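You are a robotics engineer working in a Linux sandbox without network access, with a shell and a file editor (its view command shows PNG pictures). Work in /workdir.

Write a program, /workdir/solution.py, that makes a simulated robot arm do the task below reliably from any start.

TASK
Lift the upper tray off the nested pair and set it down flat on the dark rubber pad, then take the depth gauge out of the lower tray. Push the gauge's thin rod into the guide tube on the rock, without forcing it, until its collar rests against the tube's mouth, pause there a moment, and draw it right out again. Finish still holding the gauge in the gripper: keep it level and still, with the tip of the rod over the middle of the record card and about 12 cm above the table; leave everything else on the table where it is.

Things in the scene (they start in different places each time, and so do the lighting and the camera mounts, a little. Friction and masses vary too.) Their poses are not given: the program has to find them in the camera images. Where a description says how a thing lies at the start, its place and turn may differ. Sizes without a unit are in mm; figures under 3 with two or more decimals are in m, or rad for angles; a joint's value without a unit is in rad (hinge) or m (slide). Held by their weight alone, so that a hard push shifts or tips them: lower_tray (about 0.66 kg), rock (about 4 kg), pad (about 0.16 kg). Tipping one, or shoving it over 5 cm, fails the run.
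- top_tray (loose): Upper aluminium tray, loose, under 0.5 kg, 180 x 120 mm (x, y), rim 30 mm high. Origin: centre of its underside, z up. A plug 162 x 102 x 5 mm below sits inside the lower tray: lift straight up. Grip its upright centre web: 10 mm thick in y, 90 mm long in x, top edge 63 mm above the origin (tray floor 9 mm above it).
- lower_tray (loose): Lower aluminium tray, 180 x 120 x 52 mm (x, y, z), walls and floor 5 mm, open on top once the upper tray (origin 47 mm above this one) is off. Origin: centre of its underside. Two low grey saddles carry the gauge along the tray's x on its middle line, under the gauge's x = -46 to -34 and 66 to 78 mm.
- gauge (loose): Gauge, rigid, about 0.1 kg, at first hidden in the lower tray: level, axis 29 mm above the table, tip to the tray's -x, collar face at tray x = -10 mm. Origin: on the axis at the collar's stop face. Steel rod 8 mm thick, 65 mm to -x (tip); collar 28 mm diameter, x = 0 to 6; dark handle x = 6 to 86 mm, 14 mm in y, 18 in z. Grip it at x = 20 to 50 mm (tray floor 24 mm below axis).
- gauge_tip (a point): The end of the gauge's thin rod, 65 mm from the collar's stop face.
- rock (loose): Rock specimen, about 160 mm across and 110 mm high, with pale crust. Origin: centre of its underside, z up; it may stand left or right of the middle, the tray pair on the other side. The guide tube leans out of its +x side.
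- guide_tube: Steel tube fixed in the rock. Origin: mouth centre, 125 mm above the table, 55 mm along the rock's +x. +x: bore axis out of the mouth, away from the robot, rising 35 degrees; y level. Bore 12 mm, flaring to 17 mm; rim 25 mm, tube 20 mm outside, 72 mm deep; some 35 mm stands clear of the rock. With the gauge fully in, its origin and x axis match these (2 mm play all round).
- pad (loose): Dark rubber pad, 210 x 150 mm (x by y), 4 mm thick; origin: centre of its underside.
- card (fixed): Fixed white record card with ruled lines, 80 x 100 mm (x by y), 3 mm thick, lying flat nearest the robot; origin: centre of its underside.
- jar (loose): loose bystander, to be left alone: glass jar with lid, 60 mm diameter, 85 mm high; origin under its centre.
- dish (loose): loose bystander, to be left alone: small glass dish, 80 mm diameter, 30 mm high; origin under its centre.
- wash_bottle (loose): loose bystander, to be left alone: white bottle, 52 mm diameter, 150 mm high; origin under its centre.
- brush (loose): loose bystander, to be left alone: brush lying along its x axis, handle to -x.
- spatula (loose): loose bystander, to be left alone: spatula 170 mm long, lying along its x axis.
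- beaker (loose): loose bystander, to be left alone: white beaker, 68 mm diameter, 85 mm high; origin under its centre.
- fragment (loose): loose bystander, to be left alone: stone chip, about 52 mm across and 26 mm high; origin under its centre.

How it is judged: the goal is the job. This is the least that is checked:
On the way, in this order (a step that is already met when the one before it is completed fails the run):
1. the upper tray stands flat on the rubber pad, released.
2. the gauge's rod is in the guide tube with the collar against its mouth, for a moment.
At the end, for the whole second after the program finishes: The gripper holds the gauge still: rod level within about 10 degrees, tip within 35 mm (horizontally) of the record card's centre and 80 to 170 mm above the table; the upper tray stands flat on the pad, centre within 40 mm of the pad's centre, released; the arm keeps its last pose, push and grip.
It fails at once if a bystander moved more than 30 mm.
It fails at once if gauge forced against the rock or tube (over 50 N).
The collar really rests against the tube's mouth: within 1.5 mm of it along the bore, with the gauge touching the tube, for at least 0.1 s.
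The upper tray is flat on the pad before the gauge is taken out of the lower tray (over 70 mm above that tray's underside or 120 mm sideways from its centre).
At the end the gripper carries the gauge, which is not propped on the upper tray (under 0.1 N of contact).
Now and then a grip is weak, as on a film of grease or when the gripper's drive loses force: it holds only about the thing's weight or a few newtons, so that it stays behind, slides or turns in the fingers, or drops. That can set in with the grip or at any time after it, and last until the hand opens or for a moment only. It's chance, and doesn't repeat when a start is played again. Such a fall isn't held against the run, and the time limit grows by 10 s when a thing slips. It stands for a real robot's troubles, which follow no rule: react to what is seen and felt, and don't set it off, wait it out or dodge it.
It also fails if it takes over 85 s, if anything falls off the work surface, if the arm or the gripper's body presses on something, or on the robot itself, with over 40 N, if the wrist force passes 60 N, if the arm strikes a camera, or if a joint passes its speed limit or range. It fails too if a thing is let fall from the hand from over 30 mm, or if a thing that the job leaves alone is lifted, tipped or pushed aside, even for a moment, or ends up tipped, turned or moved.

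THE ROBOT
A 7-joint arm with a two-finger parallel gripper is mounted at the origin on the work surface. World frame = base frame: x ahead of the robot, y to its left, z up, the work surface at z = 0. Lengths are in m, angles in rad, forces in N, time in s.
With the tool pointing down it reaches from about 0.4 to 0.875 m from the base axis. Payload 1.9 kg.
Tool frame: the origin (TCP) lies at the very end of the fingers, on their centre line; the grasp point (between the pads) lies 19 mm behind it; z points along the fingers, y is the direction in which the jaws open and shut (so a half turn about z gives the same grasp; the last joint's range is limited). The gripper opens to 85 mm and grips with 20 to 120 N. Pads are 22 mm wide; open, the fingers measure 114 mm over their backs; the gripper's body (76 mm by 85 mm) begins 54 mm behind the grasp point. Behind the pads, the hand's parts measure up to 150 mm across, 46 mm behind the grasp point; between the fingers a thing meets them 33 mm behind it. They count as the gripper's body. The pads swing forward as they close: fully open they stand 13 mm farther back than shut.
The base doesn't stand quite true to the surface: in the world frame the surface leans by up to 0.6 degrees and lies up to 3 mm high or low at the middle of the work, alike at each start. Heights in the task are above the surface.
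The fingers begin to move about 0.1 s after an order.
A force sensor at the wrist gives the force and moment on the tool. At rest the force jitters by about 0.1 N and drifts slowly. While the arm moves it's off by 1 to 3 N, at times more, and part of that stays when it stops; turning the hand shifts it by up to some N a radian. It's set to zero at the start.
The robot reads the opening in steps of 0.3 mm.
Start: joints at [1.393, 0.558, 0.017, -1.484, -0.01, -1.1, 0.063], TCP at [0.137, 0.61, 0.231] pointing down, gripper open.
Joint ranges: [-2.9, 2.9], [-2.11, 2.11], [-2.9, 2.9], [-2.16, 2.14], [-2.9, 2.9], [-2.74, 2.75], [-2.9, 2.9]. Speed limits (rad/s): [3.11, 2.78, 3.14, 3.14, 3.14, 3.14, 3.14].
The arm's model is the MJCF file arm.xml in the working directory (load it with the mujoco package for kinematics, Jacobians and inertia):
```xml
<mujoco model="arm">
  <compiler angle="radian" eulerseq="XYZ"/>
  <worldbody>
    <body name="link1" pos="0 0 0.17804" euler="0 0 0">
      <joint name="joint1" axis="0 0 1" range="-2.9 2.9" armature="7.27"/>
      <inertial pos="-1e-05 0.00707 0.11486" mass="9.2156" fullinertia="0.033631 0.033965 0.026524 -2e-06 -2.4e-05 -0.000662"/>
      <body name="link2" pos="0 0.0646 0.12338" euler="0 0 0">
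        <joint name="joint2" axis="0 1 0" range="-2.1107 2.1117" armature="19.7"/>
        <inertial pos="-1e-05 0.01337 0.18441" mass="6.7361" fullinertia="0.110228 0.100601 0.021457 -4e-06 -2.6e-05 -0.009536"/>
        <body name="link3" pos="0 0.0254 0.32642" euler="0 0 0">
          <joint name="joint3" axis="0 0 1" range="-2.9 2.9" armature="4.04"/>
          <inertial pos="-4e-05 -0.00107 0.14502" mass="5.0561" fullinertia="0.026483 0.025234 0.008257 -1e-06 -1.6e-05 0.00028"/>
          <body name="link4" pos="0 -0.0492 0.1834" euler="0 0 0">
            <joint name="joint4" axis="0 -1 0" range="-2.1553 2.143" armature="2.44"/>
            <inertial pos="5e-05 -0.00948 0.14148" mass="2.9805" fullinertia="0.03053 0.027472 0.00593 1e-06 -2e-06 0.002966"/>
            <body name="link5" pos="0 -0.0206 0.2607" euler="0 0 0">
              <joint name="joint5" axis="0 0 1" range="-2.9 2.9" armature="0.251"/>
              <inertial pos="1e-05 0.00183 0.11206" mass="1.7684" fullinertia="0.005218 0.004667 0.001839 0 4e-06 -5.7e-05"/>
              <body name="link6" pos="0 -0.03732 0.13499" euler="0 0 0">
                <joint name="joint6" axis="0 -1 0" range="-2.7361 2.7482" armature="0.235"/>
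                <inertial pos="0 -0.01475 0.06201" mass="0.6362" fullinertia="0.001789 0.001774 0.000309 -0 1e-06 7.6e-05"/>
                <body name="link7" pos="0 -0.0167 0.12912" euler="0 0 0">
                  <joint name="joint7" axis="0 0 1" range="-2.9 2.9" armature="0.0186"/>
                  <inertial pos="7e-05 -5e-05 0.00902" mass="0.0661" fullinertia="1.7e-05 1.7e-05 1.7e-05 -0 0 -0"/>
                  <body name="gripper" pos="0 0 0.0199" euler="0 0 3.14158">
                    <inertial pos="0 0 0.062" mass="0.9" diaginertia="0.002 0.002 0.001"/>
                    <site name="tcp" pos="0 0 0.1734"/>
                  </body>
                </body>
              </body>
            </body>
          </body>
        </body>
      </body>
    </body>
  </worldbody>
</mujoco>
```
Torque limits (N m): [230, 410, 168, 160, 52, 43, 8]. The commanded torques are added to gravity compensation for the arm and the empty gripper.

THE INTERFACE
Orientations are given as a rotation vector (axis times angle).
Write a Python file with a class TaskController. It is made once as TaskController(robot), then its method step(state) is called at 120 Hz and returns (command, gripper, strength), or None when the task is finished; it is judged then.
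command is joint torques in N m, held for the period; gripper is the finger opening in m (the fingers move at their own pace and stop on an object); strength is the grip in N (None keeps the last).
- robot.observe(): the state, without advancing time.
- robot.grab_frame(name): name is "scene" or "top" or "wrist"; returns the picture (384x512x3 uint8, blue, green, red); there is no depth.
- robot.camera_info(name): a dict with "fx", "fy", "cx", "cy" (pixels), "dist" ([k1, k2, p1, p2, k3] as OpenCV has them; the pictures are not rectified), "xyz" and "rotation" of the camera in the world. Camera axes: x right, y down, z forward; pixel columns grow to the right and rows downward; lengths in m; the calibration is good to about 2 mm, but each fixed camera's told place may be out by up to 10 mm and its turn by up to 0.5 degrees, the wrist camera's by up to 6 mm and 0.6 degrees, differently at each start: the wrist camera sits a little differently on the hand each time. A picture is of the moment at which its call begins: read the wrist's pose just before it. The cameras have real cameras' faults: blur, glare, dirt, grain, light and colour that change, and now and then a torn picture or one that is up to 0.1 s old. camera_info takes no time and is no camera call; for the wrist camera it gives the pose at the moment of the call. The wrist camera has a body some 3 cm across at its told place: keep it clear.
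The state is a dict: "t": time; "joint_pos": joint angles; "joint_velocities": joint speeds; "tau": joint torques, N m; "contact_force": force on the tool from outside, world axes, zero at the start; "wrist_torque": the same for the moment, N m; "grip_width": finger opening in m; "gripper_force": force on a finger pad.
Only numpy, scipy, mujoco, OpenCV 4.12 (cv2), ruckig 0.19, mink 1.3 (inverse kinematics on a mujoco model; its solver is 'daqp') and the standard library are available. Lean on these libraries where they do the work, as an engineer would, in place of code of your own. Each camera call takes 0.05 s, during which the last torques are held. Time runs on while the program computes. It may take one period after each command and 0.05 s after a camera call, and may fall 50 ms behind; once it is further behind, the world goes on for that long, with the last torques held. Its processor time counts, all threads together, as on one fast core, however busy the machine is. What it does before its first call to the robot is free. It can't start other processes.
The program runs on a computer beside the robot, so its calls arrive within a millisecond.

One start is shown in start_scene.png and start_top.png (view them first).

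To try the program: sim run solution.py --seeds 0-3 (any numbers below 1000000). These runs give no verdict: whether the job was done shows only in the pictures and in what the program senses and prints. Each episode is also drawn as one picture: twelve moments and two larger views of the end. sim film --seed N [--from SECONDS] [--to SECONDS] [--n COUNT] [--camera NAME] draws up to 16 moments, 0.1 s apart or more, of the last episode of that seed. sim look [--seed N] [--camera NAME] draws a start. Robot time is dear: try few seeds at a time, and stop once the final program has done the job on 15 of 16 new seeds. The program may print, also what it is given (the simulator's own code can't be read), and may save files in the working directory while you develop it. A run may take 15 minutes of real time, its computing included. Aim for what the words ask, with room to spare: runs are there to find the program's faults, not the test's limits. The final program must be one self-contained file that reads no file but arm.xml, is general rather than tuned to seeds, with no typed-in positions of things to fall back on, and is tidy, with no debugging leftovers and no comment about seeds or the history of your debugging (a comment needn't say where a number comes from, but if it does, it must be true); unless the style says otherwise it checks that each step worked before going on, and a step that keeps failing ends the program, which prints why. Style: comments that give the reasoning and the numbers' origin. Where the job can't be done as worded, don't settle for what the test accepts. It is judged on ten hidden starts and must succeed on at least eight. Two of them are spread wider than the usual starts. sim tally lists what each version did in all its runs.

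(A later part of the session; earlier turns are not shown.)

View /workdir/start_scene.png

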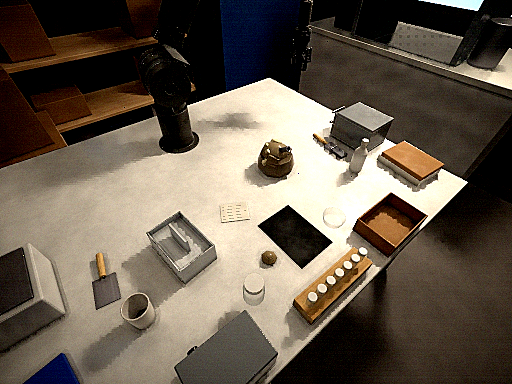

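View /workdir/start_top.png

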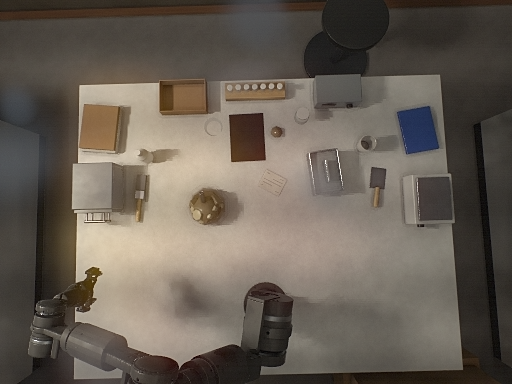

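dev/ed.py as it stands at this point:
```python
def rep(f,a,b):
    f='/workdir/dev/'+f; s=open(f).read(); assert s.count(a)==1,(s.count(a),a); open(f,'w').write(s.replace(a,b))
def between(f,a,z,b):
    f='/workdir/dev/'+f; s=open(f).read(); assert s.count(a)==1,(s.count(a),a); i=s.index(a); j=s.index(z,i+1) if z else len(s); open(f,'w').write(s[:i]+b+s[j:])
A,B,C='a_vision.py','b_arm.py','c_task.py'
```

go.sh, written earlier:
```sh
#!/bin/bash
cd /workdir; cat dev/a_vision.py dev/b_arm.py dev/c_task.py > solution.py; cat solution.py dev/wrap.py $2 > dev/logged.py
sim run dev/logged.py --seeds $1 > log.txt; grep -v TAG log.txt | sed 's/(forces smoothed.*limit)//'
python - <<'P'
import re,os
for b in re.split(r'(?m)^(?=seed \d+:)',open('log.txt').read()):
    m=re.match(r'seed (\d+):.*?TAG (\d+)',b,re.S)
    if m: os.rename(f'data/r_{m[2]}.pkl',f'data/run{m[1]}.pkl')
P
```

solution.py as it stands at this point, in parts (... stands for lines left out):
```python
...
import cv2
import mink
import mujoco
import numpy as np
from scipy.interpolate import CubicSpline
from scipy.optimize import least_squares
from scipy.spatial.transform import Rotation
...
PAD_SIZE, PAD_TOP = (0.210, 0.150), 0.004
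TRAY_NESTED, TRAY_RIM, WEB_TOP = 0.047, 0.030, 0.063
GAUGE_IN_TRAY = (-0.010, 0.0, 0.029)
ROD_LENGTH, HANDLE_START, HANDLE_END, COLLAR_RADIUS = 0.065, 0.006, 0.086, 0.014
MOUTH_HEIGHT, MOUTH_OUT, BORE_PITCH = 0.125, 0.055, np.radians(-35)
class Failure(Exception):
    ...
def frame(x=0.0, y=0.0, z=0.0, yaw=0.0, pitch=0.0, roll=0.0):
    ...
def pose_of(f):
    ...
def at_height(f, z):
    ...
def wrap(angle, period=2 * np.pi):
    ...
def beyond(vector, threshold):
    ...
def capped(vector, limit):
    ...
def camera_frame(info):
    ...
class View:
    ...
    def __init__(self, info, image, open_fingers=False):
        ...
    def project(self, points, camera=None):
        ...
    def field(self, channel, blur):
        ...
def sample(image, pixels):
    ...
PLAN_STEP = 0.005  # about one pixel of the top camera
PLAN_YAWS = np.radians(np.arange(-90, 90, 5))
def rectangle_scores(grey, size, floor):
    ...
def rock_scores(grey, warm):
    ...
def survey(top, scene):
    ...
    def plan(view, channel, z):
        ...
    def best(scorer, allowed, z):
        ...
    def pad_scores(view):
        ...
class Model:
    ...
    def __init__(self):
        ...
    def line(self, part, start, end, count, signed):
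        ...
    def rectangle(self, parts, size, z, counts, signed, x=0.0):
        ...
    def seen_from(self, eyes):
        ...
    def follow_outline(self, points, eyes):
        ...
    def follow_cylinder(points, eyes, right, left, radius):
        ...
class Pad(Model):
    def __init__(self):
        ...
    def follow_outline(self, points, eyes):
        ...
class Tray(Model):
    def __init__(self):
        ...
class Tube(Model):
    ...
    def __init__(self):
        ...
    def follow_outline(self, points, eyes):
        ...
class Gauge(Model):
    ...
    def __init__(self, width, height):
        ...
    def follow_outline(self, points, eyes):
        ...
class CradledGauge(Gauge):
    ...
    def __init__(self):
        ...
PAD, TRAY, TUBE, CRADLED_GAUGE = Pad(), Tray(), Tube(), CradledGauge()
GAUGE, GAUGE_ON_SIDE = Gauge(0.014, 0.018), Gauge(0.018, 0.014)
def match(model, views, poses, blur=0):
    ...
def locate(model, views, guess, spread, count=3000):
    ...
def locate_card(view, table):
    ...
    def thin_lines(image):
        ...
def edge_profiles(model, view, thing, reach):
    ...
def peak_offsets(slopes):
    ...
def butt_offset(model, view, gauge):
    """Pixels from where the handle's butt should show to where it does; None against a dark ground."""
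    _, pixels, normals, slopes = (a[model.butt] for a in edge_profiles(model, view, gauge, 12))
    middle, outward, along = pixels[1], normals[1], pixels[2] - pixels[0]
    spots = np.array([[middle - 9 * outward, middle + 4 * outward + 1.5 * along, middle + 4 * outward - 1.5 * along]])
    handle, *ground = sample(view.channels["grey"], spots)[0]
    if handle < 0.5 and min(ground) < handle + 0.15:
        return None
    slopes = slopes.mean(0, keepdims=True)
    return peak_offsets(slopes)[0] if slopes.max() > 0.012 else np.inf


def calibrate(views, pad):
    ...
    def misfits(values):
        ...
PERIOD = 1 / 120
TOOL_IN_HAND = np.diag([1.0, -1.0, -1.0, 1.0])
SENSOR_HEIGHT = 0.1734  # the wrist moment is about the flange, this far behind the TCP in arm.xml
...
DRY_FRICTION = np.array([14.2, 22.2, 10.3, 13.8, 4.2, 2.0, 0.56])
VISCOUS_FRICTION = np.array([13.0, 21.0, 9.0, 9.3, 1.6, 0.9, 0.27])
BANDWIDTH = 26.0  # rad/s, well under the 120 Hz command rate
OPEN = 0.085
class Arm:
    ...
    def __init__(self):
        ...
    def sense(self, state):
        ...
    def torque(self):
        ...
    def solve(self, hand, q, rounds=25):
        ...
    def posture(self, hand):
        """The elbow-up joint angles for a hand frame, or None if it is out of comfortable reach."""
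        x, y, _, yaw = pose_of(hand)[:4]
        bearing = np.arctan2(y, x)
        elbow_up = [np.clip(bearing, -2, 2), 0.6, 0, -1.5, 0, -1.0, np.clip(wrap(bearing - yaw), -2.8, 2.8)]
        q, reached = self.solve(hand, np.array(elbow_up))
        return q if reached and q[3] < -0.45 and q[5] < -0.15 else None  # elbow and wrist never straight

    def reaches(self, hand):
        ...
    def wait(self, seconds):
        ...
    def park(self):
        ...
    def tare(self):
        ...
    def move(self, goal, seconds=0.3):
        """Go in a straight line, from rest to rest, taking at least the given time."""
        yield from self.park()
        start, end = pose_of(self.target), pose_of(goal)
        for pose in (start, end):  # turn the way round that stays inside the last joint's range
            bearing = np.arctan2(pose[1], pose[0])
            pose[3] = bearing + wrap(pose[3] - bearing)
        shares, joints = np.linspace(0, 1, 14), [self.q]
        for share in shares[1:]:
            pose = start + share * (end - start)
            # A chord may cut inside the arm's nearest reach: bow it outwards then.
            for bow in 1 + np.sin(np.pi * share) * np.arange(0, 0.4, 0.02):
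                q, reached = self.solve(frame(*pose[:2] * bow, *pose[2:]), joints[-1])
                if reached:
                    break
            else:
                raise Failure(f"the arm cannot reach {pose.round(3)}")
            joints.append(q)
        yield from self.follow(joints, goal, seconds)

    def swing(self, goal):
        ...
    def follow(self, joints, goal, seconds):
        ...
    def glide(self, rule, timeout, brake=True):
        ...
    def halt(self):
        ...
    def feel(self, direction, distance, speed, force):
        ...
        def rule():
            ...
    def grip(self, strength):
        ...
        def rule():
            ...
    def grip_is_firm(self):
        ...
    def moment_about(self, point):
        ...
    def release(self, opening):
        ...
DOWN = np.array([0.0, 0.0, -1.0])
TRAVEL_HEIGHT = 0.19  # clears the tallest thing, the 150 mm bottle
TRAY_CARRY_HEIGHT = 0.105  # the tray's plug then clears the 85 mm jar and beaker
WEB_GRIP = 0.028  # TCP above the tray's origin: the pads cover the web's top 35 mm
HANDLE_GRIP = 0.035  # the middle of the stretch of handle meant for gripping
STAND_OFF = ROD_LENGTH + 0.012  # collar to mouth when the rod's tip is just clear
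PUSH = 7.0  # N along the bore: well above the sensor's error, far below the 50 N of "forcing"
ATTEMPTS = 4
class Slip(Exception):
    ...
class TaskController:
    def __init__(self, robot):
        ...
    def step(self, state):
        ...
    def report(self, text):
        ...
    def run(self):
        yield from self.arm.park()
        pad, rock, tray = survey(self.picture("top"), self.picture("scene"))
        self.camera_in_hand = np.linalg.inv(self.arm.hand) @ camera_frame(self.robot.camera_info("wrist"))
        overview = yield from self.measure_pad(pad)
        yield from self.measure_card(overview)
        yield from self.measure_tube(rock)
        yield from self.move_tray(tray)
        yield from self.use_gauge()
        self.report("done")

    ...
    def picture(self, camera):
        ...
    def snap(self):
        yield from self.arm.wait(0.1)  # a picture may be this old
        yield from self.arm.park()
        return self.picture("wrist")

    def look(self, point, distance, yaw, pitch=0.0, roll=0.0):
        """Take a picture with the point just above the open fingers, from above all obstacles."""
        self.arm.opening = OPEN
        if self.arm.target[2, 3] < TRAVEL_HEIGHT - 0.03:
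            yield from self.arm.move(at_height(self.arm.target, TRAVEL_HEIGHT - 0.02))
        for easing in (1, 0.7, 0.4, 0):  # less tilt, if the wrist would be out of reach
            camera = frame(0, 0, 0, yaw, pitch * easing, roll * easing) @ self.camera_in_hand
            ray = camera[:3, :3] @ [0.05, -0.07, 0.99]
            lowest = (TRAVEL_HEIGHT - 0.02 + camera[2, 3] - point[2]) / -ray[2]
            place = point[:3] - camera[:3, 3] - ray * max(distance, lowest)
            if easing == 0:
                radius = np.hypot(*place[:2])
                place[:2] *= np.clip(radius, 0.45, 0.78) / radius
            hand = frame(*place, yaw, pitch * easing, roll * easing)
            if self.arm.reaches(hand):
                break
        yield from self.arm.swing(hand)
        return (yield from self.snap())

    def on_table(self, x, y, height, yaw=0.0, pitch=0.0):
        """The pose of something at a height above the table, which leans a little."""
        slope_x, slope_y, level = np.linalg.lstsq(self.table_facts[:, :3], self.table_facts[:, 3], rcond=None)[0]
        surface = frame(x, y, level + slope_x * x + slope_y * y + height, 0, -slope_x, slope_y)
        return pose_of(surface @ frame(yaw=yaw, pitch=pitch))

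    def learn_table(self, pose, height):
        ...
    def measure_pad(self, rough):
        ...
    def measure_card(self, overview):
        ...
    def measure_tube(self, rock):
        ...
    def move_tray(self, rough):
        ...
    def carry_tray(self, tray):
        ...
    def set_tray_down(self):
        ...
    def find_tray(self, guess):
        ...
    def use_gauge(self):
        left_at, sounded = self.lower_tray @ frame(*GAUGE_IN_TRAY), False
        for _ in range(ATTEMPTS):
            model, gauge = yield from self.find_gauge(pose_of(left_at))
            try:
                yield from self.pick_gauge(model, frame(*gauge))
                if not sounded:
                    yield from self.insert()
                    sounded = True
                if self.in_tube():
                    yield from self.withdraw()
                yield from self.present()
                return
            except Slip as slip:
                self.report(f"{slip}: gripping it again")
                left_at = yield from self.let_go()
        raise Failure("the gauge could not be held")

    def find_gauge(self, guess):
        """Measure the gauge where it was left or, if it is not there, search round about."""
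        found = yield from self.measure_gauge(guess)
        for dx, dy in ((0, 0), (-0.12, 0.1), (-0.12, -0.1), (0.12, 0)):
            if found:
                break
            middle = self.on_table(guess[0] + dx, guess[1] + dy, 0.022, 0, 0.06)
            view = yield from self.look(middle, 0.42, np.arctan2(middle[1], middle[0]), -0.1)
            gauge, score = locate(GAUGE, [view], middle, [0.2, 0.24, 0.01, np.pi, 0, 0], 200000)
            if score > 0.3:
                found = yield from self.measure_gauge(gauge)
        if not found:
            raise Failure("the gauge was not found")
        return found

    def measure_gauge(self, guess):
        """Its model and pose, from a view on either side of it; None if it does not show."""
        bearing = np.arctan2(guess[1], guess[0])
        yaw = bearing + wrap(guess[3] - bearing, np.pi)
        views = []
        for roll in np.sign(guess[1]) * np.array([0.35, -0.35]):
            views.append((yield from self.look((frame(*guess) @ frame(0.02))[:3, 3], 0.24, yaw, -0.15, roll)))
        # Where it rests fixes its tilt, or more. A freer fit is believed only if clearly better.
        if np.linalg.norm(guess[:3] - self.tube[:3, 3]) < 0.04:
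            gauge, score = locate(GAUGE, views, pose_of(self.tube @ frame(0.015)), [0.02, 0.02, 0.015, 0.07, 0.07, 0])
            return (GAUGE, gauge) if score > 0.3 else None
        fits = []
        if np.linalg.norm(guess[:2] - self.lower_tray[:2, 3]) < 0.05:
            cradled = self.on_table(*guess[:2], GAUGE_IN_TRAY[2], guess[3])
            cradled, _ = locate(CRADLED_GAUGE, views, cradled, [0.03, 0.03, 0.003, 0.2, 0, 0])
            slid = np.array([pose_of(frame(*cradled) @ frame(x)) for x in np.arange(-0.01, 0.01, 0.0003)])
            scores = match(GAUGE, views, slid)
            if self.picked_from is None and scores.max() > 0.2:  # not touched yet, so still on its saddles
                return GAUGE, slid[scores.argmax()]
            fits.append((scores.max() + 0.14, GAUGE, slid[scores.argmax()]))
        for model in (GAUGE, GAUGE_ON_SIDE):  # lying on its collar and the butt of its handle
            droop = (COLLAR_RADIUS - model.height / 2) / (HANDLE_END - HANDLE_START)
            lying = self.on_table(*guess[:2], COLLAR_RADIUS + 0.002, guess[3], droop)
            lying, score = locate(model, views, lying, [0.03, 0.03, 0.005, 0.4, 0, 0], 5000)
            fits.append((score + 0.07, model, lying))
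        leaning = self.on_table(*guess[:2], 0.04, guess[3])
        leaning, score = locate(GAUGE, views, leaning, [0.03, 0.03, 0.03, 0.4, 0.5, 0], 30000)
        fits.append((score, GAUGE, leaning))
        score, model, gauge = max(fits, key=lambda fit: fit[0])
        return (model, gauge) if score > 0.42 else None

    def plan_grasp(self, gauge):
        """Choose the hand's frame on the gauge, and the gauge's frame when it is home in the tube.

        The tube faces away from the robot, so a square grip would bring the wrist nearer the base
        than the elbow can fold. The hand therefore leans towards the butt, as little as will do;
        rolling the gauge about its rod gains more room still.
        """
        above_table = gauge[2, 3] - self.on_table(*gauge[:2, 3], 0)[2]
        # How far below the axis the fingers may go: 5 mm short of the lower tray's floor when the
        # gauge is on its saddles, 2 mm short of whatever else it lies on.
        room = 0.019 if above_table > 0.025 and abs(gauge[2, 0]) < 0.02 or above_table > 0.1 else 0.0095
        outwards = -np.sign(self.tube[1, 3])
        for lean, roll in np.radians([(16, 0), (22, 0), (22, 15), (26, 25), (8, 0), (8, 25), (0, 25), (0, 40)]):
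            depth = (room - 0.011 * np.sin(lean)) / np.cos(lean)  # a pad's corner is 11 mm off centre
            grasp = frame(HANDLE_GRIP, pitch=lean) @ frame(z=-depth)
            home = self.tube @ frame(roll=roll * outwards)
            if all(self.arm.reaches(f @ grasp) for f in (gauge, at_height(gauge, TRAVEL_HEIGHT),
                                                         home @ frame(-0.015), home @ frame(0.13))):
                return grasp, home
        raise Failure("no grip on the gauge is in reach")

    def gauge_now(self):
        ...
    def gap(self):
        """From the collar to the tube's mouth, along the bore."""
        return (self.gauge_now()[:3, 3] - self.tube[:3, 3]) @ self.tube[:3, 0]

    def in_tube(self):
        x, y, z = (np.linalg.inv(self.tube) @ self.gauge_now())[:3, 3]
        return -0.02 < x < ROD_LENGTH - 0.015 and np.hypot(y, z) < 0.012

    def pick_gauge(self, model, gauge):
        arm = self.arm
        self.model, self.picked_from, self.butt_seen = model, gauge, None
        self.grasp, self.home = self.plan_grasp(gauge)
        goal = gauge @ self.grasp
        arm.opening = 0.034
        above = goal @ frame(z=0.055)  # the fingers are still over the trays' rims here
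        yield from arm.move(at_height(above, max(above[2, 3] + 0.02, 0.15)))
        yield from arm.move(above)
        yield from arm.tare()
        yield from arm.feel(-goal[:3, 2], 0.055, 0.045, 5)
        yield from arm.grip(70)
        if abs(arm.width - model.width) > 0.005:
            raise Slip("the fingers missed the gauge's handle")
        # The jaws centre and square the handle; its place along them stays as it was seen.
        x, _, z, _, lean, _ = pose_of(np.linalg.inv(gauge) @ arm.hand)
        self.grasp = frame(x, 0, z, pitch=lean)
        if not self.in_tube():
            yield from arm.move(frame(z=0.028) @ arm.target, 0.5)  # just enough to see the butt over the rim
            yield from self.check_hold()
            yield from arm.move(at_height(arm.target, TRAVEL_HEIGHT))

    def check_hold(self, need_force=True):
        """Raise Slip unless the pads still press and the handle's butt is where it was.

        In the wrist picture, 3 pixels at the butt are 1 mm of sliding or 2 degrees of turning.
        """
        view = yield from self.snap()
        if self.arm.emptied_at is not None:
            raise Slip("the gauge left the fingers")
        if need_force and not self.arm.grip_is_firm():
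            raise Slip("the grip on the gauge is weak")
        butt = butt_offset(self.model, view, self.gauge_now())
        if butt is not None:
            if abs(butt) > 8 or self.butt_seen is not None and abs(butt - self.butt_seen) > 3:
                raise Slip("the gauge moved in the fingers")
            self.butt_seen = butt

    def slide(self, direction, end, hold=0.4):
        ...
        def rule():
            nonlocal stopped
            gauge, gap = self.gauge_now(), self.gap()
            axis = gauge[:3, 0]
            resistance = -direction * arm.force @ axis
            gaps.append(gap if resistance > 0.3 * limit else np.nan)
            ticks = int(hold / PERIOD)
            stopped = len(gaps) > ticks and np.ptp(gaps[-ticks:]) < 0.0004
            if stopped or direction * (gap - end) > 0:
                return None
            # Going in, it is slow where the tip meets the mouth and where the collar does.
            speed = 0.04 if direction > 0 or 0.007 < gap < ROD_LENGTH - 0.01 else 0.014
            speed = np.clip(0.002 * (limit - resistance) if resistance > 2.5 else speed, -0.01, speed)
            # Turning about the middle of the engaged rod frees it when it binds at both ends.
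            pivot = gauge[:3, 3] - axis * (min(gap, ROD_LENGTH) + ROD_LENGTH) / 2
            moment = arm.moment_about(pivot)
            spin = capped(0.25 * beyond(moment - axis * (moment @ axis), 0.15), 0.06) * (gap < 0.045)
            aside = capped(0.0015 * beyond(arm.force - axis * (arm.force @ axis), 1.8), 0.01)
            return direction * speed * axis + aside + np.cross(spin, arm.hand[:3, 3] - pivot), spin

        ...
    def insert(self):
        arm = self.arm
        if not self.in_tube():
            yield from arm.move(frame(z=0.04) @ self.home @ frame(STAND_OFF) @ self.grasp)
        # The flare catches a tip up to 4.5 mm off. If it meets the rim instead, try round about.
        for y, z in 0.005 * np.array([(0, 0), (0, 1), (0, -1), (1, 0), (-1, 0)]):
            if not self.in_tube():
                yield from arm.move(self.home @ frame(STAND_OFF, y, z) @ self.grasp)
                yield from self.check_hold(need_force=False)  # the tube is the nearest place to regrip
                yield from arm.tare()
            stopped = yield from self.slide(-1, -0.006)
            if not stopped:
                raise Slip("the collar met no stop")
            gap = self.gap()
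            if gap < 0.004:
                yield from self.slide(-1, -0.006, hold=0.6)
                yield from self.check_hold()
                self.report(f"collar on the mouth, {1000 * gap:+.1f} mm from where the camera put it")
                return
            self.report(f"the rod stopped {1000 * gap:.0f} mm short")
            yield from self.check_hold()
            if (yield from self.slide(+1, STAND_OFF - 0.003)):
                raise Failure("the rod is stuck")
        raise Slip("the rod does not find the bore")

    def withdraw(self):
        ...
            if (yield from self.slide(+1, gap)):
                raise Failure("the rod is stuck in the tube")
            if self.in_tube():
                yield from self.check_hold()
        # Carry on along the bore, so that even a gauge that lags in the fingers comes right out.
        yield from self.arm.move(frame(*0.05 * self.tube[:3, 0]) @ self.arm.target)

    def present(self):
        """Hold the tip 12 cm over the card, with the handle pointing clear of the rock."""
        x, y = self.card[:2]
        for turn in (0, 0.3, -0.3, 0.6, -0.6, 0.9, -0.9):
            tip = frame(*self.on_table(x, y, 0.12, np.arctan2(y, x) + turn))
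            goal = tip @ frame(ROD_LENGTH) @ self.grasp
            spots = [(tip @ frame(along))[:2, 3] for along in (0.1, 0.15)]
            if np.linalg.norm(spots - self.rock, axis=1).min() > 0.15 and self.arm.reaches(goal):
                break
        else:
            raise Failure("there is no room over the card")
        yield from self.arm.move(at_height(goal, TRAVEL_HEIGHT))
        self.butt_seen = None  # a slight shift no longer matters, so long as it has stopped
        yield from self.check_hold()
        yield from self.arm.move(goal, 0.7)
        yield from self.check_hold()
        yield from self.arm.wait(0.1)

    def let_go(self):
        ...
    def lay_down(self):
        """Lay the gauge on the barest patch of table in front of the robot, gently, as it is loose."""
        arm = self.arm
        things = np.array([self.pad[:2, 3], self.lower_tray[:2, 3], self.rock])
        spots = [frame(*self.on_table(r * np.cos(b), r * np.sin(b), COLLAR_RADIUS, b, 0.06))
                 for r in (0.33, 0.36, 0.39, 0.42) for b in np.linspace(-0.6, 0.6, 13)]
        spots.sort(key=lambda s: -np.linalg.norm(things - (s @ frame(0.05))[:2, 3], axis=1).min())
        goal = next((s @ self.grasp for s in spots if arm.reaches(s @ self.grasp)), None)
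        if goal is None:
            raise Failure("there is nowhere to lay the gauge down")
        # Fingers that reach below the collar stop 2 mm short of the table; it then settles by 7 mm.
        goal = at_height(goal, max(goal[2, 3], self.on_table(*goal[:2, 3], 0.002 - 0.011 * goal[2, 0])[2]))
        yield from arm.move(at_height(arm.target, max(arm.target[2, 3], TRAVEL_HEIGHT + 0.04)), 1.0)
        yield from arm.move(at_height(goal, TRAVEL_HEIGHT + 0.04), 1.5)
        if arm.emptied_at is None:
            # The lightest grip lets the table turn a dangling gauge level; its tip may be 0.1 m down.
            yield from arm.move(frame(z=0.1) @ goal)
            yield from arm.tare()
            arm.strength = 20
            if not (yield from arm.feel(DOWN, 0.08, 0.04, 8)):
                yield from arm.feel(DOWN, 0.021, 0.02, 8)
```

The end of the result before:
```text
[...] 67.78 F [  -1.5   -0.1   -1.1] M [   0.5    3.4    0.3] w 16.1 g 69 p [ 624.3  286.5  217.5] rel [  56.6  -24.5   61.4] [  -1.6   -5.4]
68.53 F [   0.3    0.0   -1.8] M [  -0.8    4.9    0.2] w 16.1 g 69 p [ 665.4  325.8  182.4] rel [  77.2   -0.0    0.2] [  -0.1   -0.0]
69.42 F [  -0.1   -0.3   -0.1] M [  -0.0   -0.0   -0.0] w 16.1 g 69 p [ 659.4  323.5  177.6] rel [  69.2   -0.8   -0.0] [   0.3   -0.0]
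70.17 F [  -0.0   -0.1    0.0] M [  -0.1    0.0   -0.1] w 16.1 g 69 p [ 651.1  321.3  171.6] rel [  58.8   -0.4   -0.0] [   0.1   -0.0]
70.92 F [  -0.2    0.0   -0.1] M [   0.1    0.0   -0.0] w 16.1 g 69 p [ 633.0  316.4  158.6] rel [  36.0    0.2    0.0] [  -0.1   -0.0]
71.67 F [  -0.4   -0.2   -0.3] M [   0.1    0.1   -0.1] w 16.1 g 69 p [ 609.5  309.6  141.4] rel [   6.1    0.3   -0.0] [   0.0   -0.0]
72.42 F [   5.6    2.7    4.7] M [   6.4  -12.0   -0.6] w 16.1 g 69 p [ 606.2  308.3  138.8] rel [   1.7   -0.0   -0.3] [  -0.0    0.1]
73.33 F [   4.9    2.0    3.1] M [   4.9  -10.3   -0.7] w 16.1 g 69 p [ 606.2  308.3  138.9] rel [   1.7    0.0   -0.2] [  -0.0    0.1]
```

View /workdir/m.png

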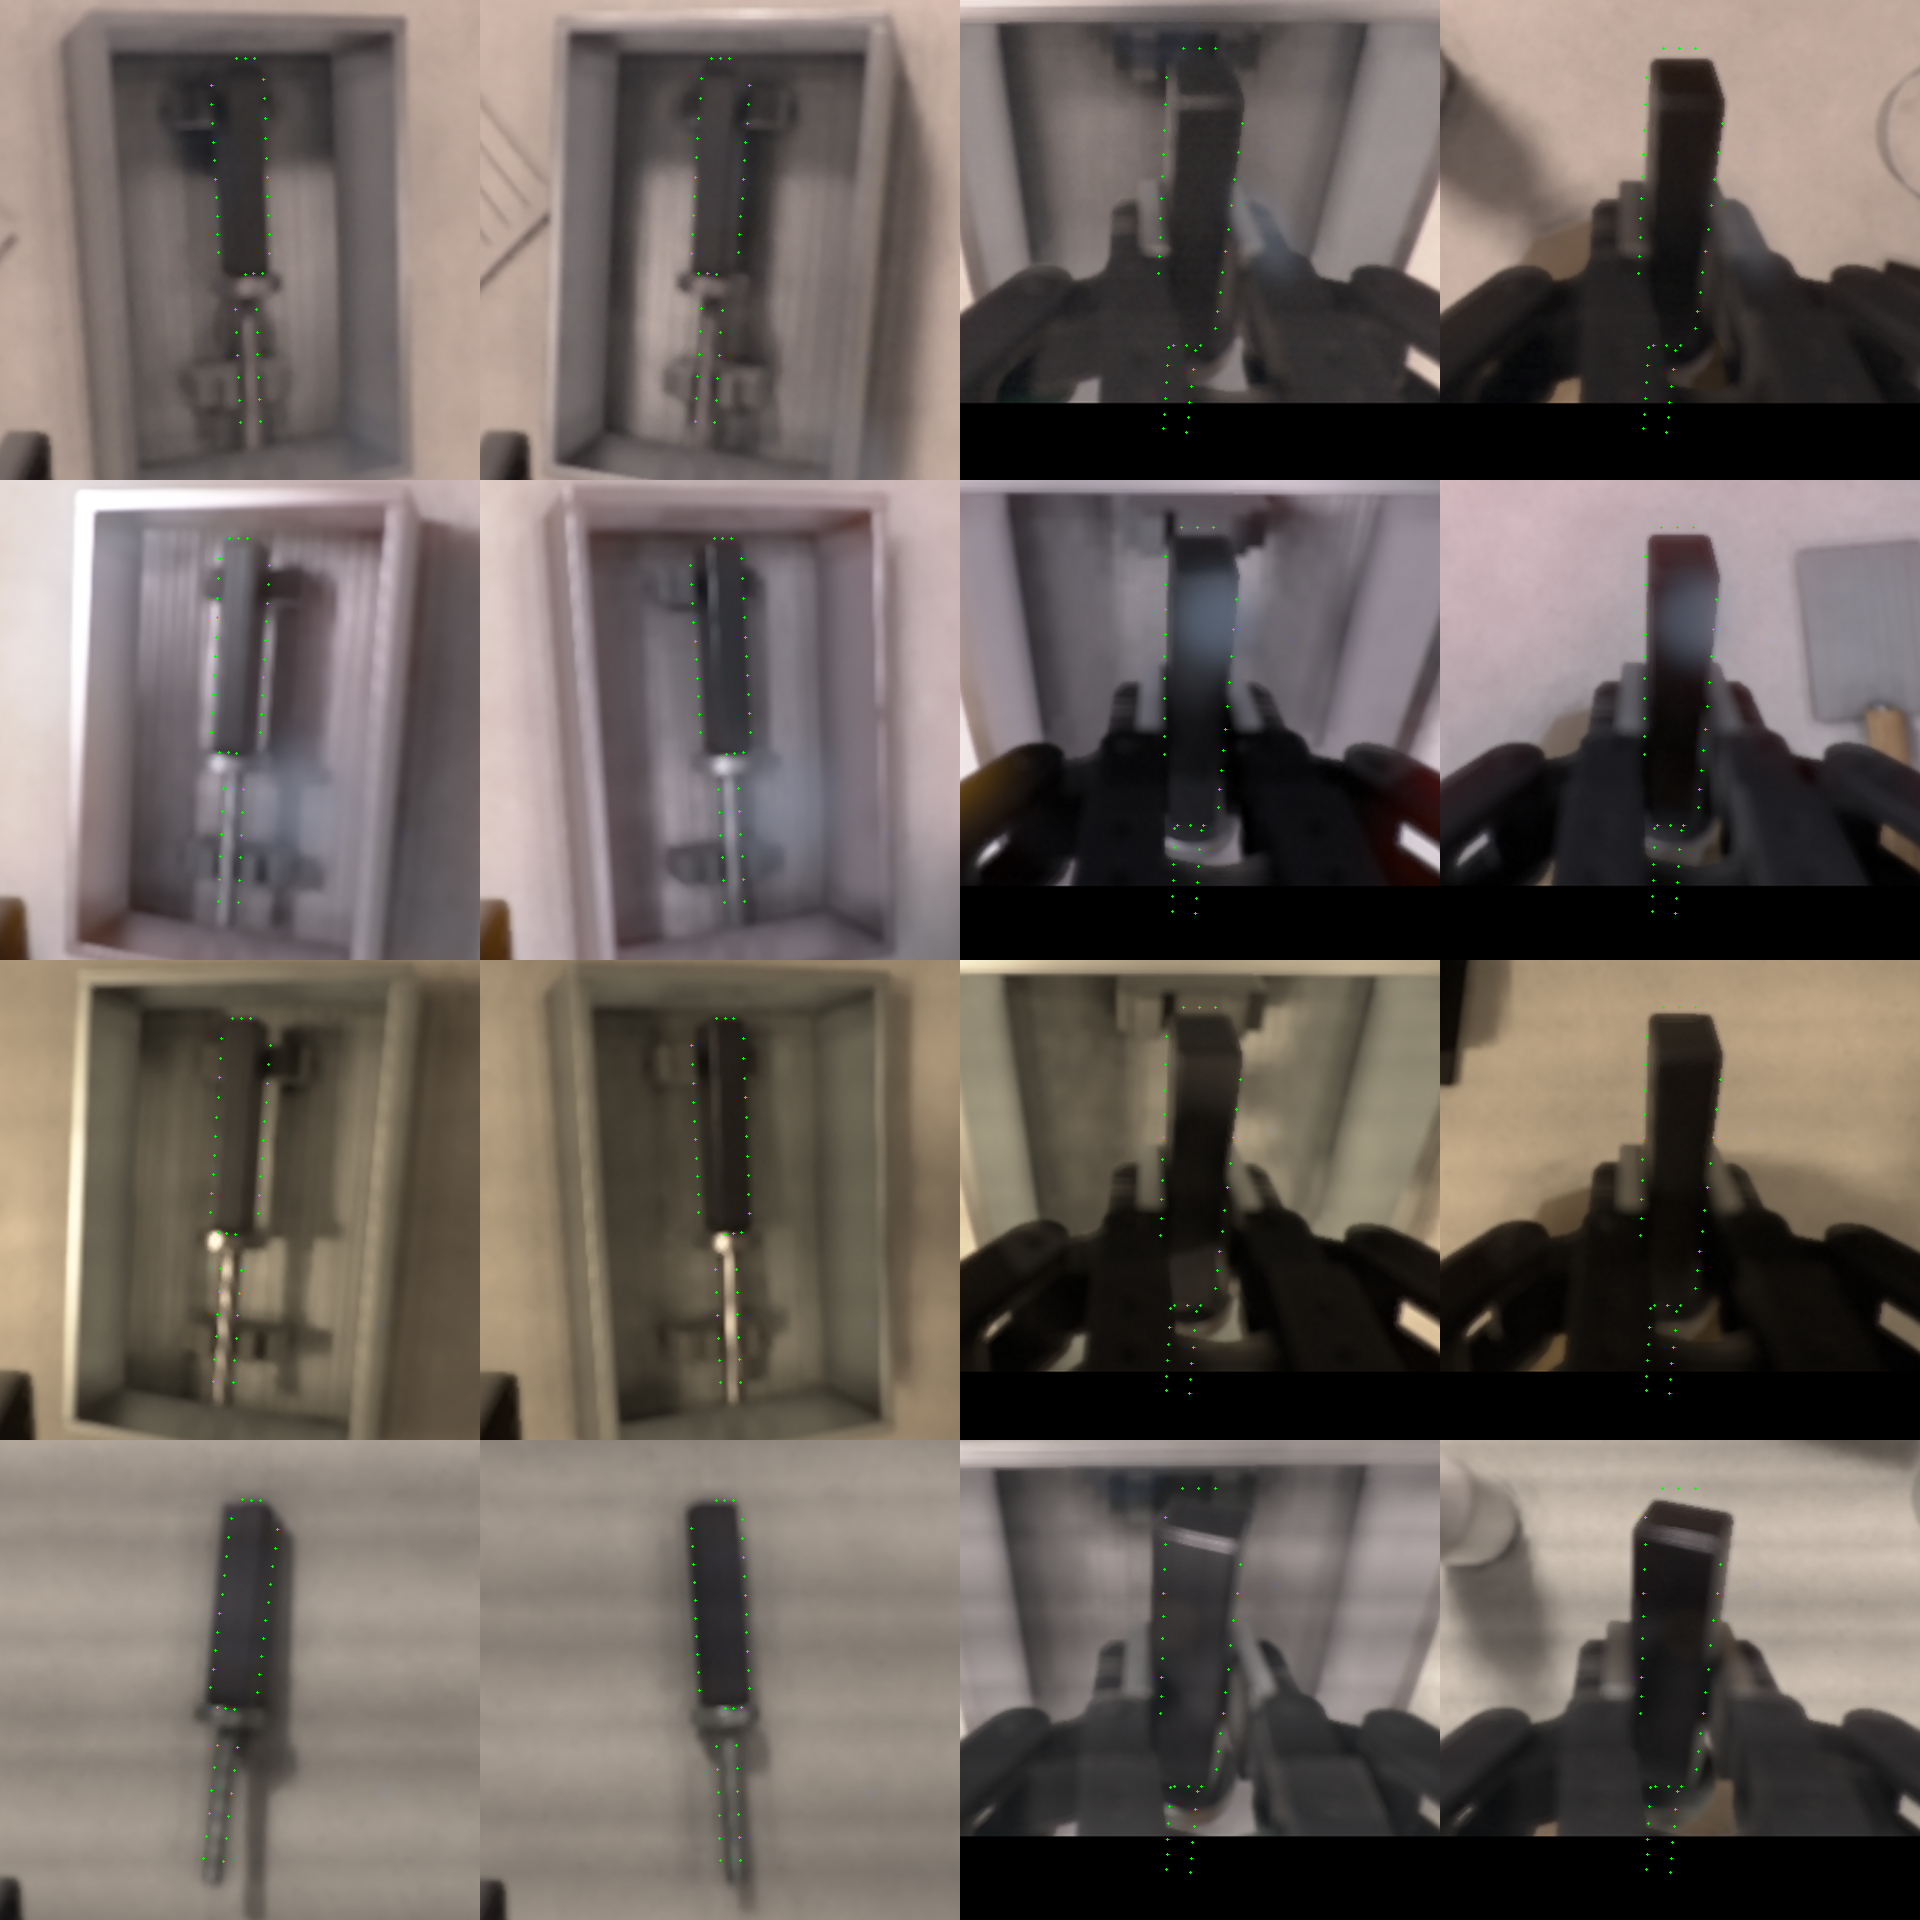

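```bash
cd /workdir/dev; python - <<'E'
from ed import *
rep(B,'''        return q if reached and q[3] < -0.45 and q[5] < -0.15 else None  # elbow and wrist never straight
''','''        # Elbow and wrist are never straight, and the elbow swings out only to relieve the last joint.
        swung_out = abs(q[2]) > (0.9 if abs(q[6]) > 2.7 else 0.3)
        return q if reached and q[3] < -0.45 and q[5] < -0.15 and not swung_out else None
''')
between(B,'        shares, joints = np.linspace','    def swing','''        for bow in (0, 0.06, 0.12, 0.2, 0.3, 0.45):  # a chord may cut inside the nearest reach: bow it out
            joints = [self.q]
            for share in np.linspace(0, 1, 14)[1:]:
                pose = start + share * (end - start)
                pose[:2] *= 1 + bow * np.sin(np.pi * share)
                q, reached = self.solve(frame(*pose), joints[-1])
                if not reached or q[3] < -2.09 and abs(q[2]) > max(0.4, abs(self.q[2]) + 0.1):
                    break
                joints.append(q)
            else:
                yield from self.follow(joints, goal, seconds)
                return
        raise Failure(f"the arm finds no way to {end.round(3)}")

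''')
between(C,'        for easing in','    def on_table','''        bearing = np.arctan2(point[1], point[0])
        for tilt in (0, 0.1, -0.1, 0.2, -0.2, 0.3, -0.3, 0.45, -0.45, 0.6):  # to bring the wrist in reach
            turn = frame(yaw=bearing, pitch=tilt) @ frame(0, 0, 0, yaw - bearing, pitch, roll)
            camera = turn @ self.camera_in_hand
            ray = camera[:3, :3] @ [0.05, -0.07, 0.99]
            lowest = (TRAVEL_HEIGHT - 0.02 + camera[2, 3] - point[2]) / -ray[2]
            hand = frame(*point[:3] - camera[:3, 3] - ray * max(distance, lowest)) @ turn
            if self.arm.reaches(hand):
                yield from self.arm.swing(hand)
                return (yield from self.snap())
        raise Failure(f"the camera cannot be brought over {point[:2].round(2)}")

''')
rep(C,'''        if abs(arm.width - model.width) > 0.005:
            raise Slip("the fingers missed the gauge's handle")
''','''        if not 0.011 < arm.width < 0.024:
            raise Slip("the fingers missed the gauge's handle")
        self.model = GAUGE if arm.width < 0.015 else GAUGE_ON_SIDE  # squeezed pads read 1 to 2 mm short
''')
rep(C,'self.model, self.picked_from, self.butt_seen = model, gauge, None','self.picked_from, self.butt_seen = gauge, None')
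rep(C,'def pick_gauge(self, model, gauge)','def pick_gauge(self, gauge)')
rep(C,'model, gauge = yield from self.find_gauge','gauge = yield from self.find_gauge')
rep(C,'self.pick_gauge(model, frame(*gauge))','self.pick_gauge(frame(*gauge))')
rep(C,'''            if found:
''','''            if found is not None:
''')
rep(C,'if not found:','if found is None:')
rep(C,'Its model and pose,','Its pose,')
rep(C,'return (GAUGE, gauge) if','return gauge if')
rep(C,'return GAUGE, slid[','return slid[')
rep(C,'0.14, GAUGE, slid','0.14, slid')
rep(C,'0.07, model, lying','0.07, lying')
rep(C,'(score, GAUGE, leaning)','(score, leaning)')
rep(C,'score, model, gauge = max','score, gauge = max')
rep(C,'return (model, gauge) if','return gauge if')
rep(C,'abs(butt) > 8 or','abs(butt) > 11 or')
rep(C,'''3 pixels at the butt are 1 mm of sliding or 2 degrees of turning.
''','''3 pixels at the butt are 1 mm of sliding or 2 degrees of turning. With a
        good grip it has shown up to 7 pixels from its predicted place, but steady to within one.
''')
rep(A,'gauge, 12))','gauge, 16))')
rep(A,'middle - 9 * outward','middle - 14 * outward')
rep(C,'if gap < 0.004:','if gap < 0.0055:  # the camera\'s error along the bore has been up to 3.5 mm')
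rep(C,'0.007 < gap <','0.009 < gap <')
E
cd ..; cat dev/a_vision.py dev/b_arm.py dev/c_task.py > solution.py; cat > dev/mock.py <<'E'
import sys; sys.path.insert(0,'.')
import solution as S, numpy as np
from solution import frame,pose_of
from multiprocessing import Pool
np.set_printoptions(precision=2,suppress=True,linewidth=200)
def one(seed):
    r=np.random.default_rng(seed); U=r.uniform; sd=r.choice([-1,1])
    pad=np.array([U(.48,.76),U(-.15,.15),0,U(-.6,.6),0,0]); rock=np.array([U(.34,.66),sd*U(.13,.45),0,U(-.6,.6),0,0]); tray=np.array([U(.39,.66),-sd*U(.12,.42),.047,U(-.9,.9),0,0]); card=np.array([U(.37,.57),U(-.18,.18),0])
    tube=pose_of(frame(*rock)@frame(.055,0,.125,0,S.BORE_PITCH)); g=pose_of(frame(*tray)@frame(-.01,0,-.018))
    if len(sys.argv)>2: g=np.array([U(.33,.75),U(-.4,.4),.014,U(-3.14,3.14),.06,0])
    st=dict(t=0,joint_pos=np.array([1.393,.558,.017,-1.484,-.01,-1.1,.063]),joint_velocities=np.zeros(7),contact_force=np.zeros(3),wrist_torque=np.zeros(3),grip_width=.085,gripper_force=70)
    class R:
        observe=lambda s:st
        camera_info=lambda s,n:dict(xyz=[.13956,.68339,.37227],rotation=[2.83583875,-.31262299,-.04597665])
    S.survey=lambda *a:(pad,rock*[1,1,1,0,1,1],tray); S.calibrate=lambda *a:(np.eye(4),pad,0); S.locate_card=lambda *a:(card,1); S.butt_offset=lambda *a:0
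    S.locate=lambda m,v,gu,*a:({S.PAD:pad,S.TUBE:tube,S.TRAY:np.array(gu)}.get(m,g),1); S.match=lambda m,v,p:1-abs(np.linspace(-1,1,len(p)))
    class T(S.TaskController):
        msg=''
        def picture(s,c): st['t']+=.17
        def report(s,t): s.msg=t
        def find_gauge(s,gu): return (yield from super().find_gauge(g))
    c=T(R()); Q=[];V=[]
    while c.step(st):
        a=c.arm; V.append(abs(a.q-st['joint_pos']).max()*120); st['t']+=1/120; st['joint_pos']=a.q.copy(); Q.append(a.q)
        G=hasattr(c,'grasp'); st['grip_width']=max(a.opening,.013 if G else .0092)
        f=np.zeros(3)
        if a.opening==0 and not G and a.hand[2,3]>.08: f[2]=-3
        if G and c.in_tube() and c.gap()<0: f=-c.gap()*2e4*c.tube[:3,0]
        st['contact_force']=f; st['wrist_torque']=np.cross(c.tube[:3,3]-a.hand[:3,3]-.1734*a.hand[:3,2],f) if G else f*0
    Q=np.array(Q); return seed,c.msg,round(st['t'],1),round(max(V),2),abs(Q[:,2]).max().round(2),rock[[0,1,3]],g[[0,1,3]],card[:2],round(np.degrees(pose_of(c.grasp)[4])) if hasattr(c,'grasp') else 0
with Pool(4) as p: res=p.map(one,range(int(sys.argv[1])))
for x in res:
    if x[1]!='done' or x[2]>52 or x[3]>2.3 or x[4]>.6: print(*x)
print(np.percentile([x[2] for x in res],[50,90,100]),np.unique([x[-1] for x in res],return_counts=True))
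E
time python dev/mock.py 160
```

```text
15 giving up: there is no room over the card 41.5 2.2 0.04 [0.52 0.18 0.26] [ 0.48 -0.26  0.86] [0.53 0.12] 16
16 giving up: there is no room over the card 39.8 2.2 0.04 [0.54 0.14 0.45] [ 0.61 -0.14  0.54] [0.41 0.07] 16
25 giving up: no grip on the gauge is in reach 26.3 2.19 0.3 [0.34 0.19 0.59] [ 0.59 -0.15 -0.49] [0.52 0.15] 0
31 giving up: there is no room over the card 42.2 2.2 0.04 [ 0.56  0.14 -0.54] [ 0.43 -0.41 -0.36] [0.49 0.17] 16
90 giving up: there is no room over the card 40.0 2.2 0.04 [0.56 0.17 0.24] [ 0.62 -0.24 -0.9 ] [0.4  0.12] 16
93 giving up: there is no room over the card 41.1 2.2 0.04 [0.55 0.15 0.57] [ 0.5  -0.34 -0.84] [0.57 0.18] 16
107 giving up: there is no room over the card 40.5 2.2 0.04 [ 0.5  -0.15 -0.1 ] [0.65 0.16 0.57] [ 0.42 -0.1 ] 16
147 giving up: there is no room over the card 40.7 2.2 0.04 [ 0.59 -0.22 -0.48] [ 0.57  0.25 -0.75] [ 0.49 -0.14] 16
[43.8 45.3 46.9] (array([ 0,  8, 16, 22, 26]), array([  1,   3, 147,   8,   1]))

real	0m37.596s
user	2m23.374s
sys	0m0.270s
```

```bash
cd /workdir/dev; python - <<'E'
from ed import *
between(C,'        for turn in (0, 0.3, -0.3, 0.6','        yield from self.arm.move(at_height(goal, TRAVEL_HEIGHT))','''        tips = [frame(*self.on_table(x, y, 0.12, np.arctan2(y, x) + turn))
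                for turn in (0, 0.3, -0.3, 0.6, -0.6, 0.9, -0.9, 1.2, -1.2)]
        # 0.17 m from the rock's centre is ample for the hand; of such headings the straightest wins.
        tips.sort(key=lambda tip: -min(0.17, np.linalg.norm((tip @ frame(0.11))[:2, 3] - self.rock)))
        goal = self.first_in_reach([tip @ frame(ROD_LENGTH) for tip in tips], "the card")
''')
rep(C,'''    def present(self):''','''    def first_in_reach(self, gauges, place):
        """The hand's frame for the first of these gauge frames that the arm can reach."""
        for gauge in gauges:
            if self.arm.reaches(gauge @ self.grasp):
                return gauge @ self.grasp
        raise Failure(f"{place} is out of reach")

    def present(self):''')
between(C,'        goal = next((s @ self.grasp','        # Fingers that reach','''        goal = self.first_in_reach(spots, "the bare table")
''')
rep(C,'[(16, 0), (22, 0), (22, 15), (26, 25), (8, 0), (8, 25), (0, 25), (0, 40)]','[(16, 0), (22, 0), (22, 15), (26, 25), (26, 40), (8, 0), (8, 25), (0, 40)]')
rep(C,'''        x, y = self.card[:2]
''','''        yield from self.arm.park()
        x, y = self.card[:2]
''')
rep(C,'''        things = np.array([self.pad''','''        yield from arm.park()
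        things = np.array([self.pad''')
E
cd ..; cat dev/a_vision.py dev/b_arm.py dev/c_task.py > solution.py; python dev/mock.py 60 drop
cat > dev/fault.py <<'E'

_T2=TaskController
class TaskController(_T2):
    t0=None
    def fault(s,out):
        a=s.arm; G=hasattr(s,'grasp'); held=a.opening==0 and a.width>.007 and a.grip_is_firm()
        if s.t0 is None and held and hasattr(s,'lower_tray'):
            d=np.linalg.norm(a.hand[:2,3]-s.lower_tray[:2,3])
            if G and s.in_tube() and s.gap()<.005: s.was_in=True
            if {'trayedge':not G and d>.025,'traymid':not G and d>.13,'gmid':G and d>.13,
                'gtube':G and hasattr(s,'was_in') and s.gap()>.01}[MODE]: s.t0=a.time; print('INJECT',MODE,a.time)
        if s.t0 is not None and a.time<s.t0+.2: return out[0],.017 if G else .013,out[2]
        return out
E
for p in "30 trayedge" "31 gmid" "32 gtube"; do set -- $p; (echo "MODE='$2'"; cat dev/fault.py) > dev/f_.py; bash dev/go.sh $1 dev/f_.py; done
```

```text
9 giving up: no grip on the gauge is in reach 27.2 2.2 0.23 [ 0.57 -0.42  0.43] [0.33 0.26 3.04] [ 0.47 -0.16] 0
13 giving up: no grip on the gauge is in reach 26.7 2.2 0.25 [0.36 0.43 0.14] [ 0.36 -0.05  2.  ] [0.43 0.11] 0
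16 giving up: no grip on the gauge is in reach 25.8 2.2 0.08 [0.54 0.14 0.45] [0.4  0.15 2.88] [0.41 0.07] 0
18 giving up: the hand ran into something 28.7 2.2 0.04 [0.65 0.31 0.17] [0.71 0.31 2.82] [0.43 0.09] 16
25 giving up: no grip on the gauge is in reach 26.6 2.19 0.3 [0.34 0.19 0.59] [ 0.48  0.23 -2.22] [0.52 0.15] 0
33 giving up: no grip on the gauge is in reach 25.8 2.19 0.04 [0.53 0.24 0.31] [ 0.38 -0.13 -3.04] [ 0.42 -0.16] 0
55 giving up: no grip on the gauge is in reach 24.9 2.2 0.03 [0.5  0.37 0.25] [ 0.35 -0.13 -2.63] [0.44 0.04] 0
57 giving up: no grip on the gauge is in reach 26.1 2.2 0.04 [ 0.47 -0.18 -0.08] [0.73 0.37 0.31] [ 0.41 -0.01] 0
59 giving up: no grip on the gauge is in reach 25.2 2.2 0.18 [ 0.4   0.18 -0.59] [0.38 0.   1.91] [0.46 0.07] 0
[44.7  46.92 49.7 ] (array([ 0,  8, 16, 22]), array([11,  6, 40,  3]))
seed 30: ran (55.21 s, 1.35 s of it while the program computed)
  peaks : {'wrist_N': 7.45, 'joint_speed': 0.68}
  printed:
    card (array([0.458 , 0.07  , 0.0011]), 0.7089695930480957)
    INJECT trayedge 19.4
     24.7 s  the tray is not on the pad: gripping it again
     34.1 s  tray on the pad, 1 mm off its centre
    b None b -10.4 b -10.4  48.6 s  collar on the mouth, +2.9 mm from where the camera put it
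    b -10.4 b -10.0 b -10.2  53.9 s  done
seed 30 drawn, picture: /workdir/pics/film_38_30.png
1 run
seed 31: ran (16.72 s, 0.37 s of it while the program computed)
  peaks : {'wrist_N': 2.05, 'joint_speed': 0.69}
  printed:
    card (array([ 0.53  , -0.0485,  0.0002]), 0.683323085308075)
     15.3 s  giving up: the guide tube was not found
seed 31 drawn, picture: /workdir/pics/film_39_31.png
1 run
seed 32: ran (52.88 s, 0.47 s of it while the program computed)
  peaks : {'wrist_N': 10.07, 'joint_speed': 0.68}
  printed:
    card (array([ 0.524 , -0.179 ,  0.0001]), 0.751190721988678)
     23.8 s  tray on the pad, 2 mm off its centre
    b None b -3.0 b -2.9  38.6 s  collar on the mouth, +1.8 mm from where the camera put it
    INJECT gtube 38.9917
    b inf  39.5 s  the gauge moved in the fingers: gripping it again
    b 3.8 b 4.2 b 4.0  51.6 s  done
seed 32 drawn, picture: /workdir/pics/film_40_32.png
1 run
```

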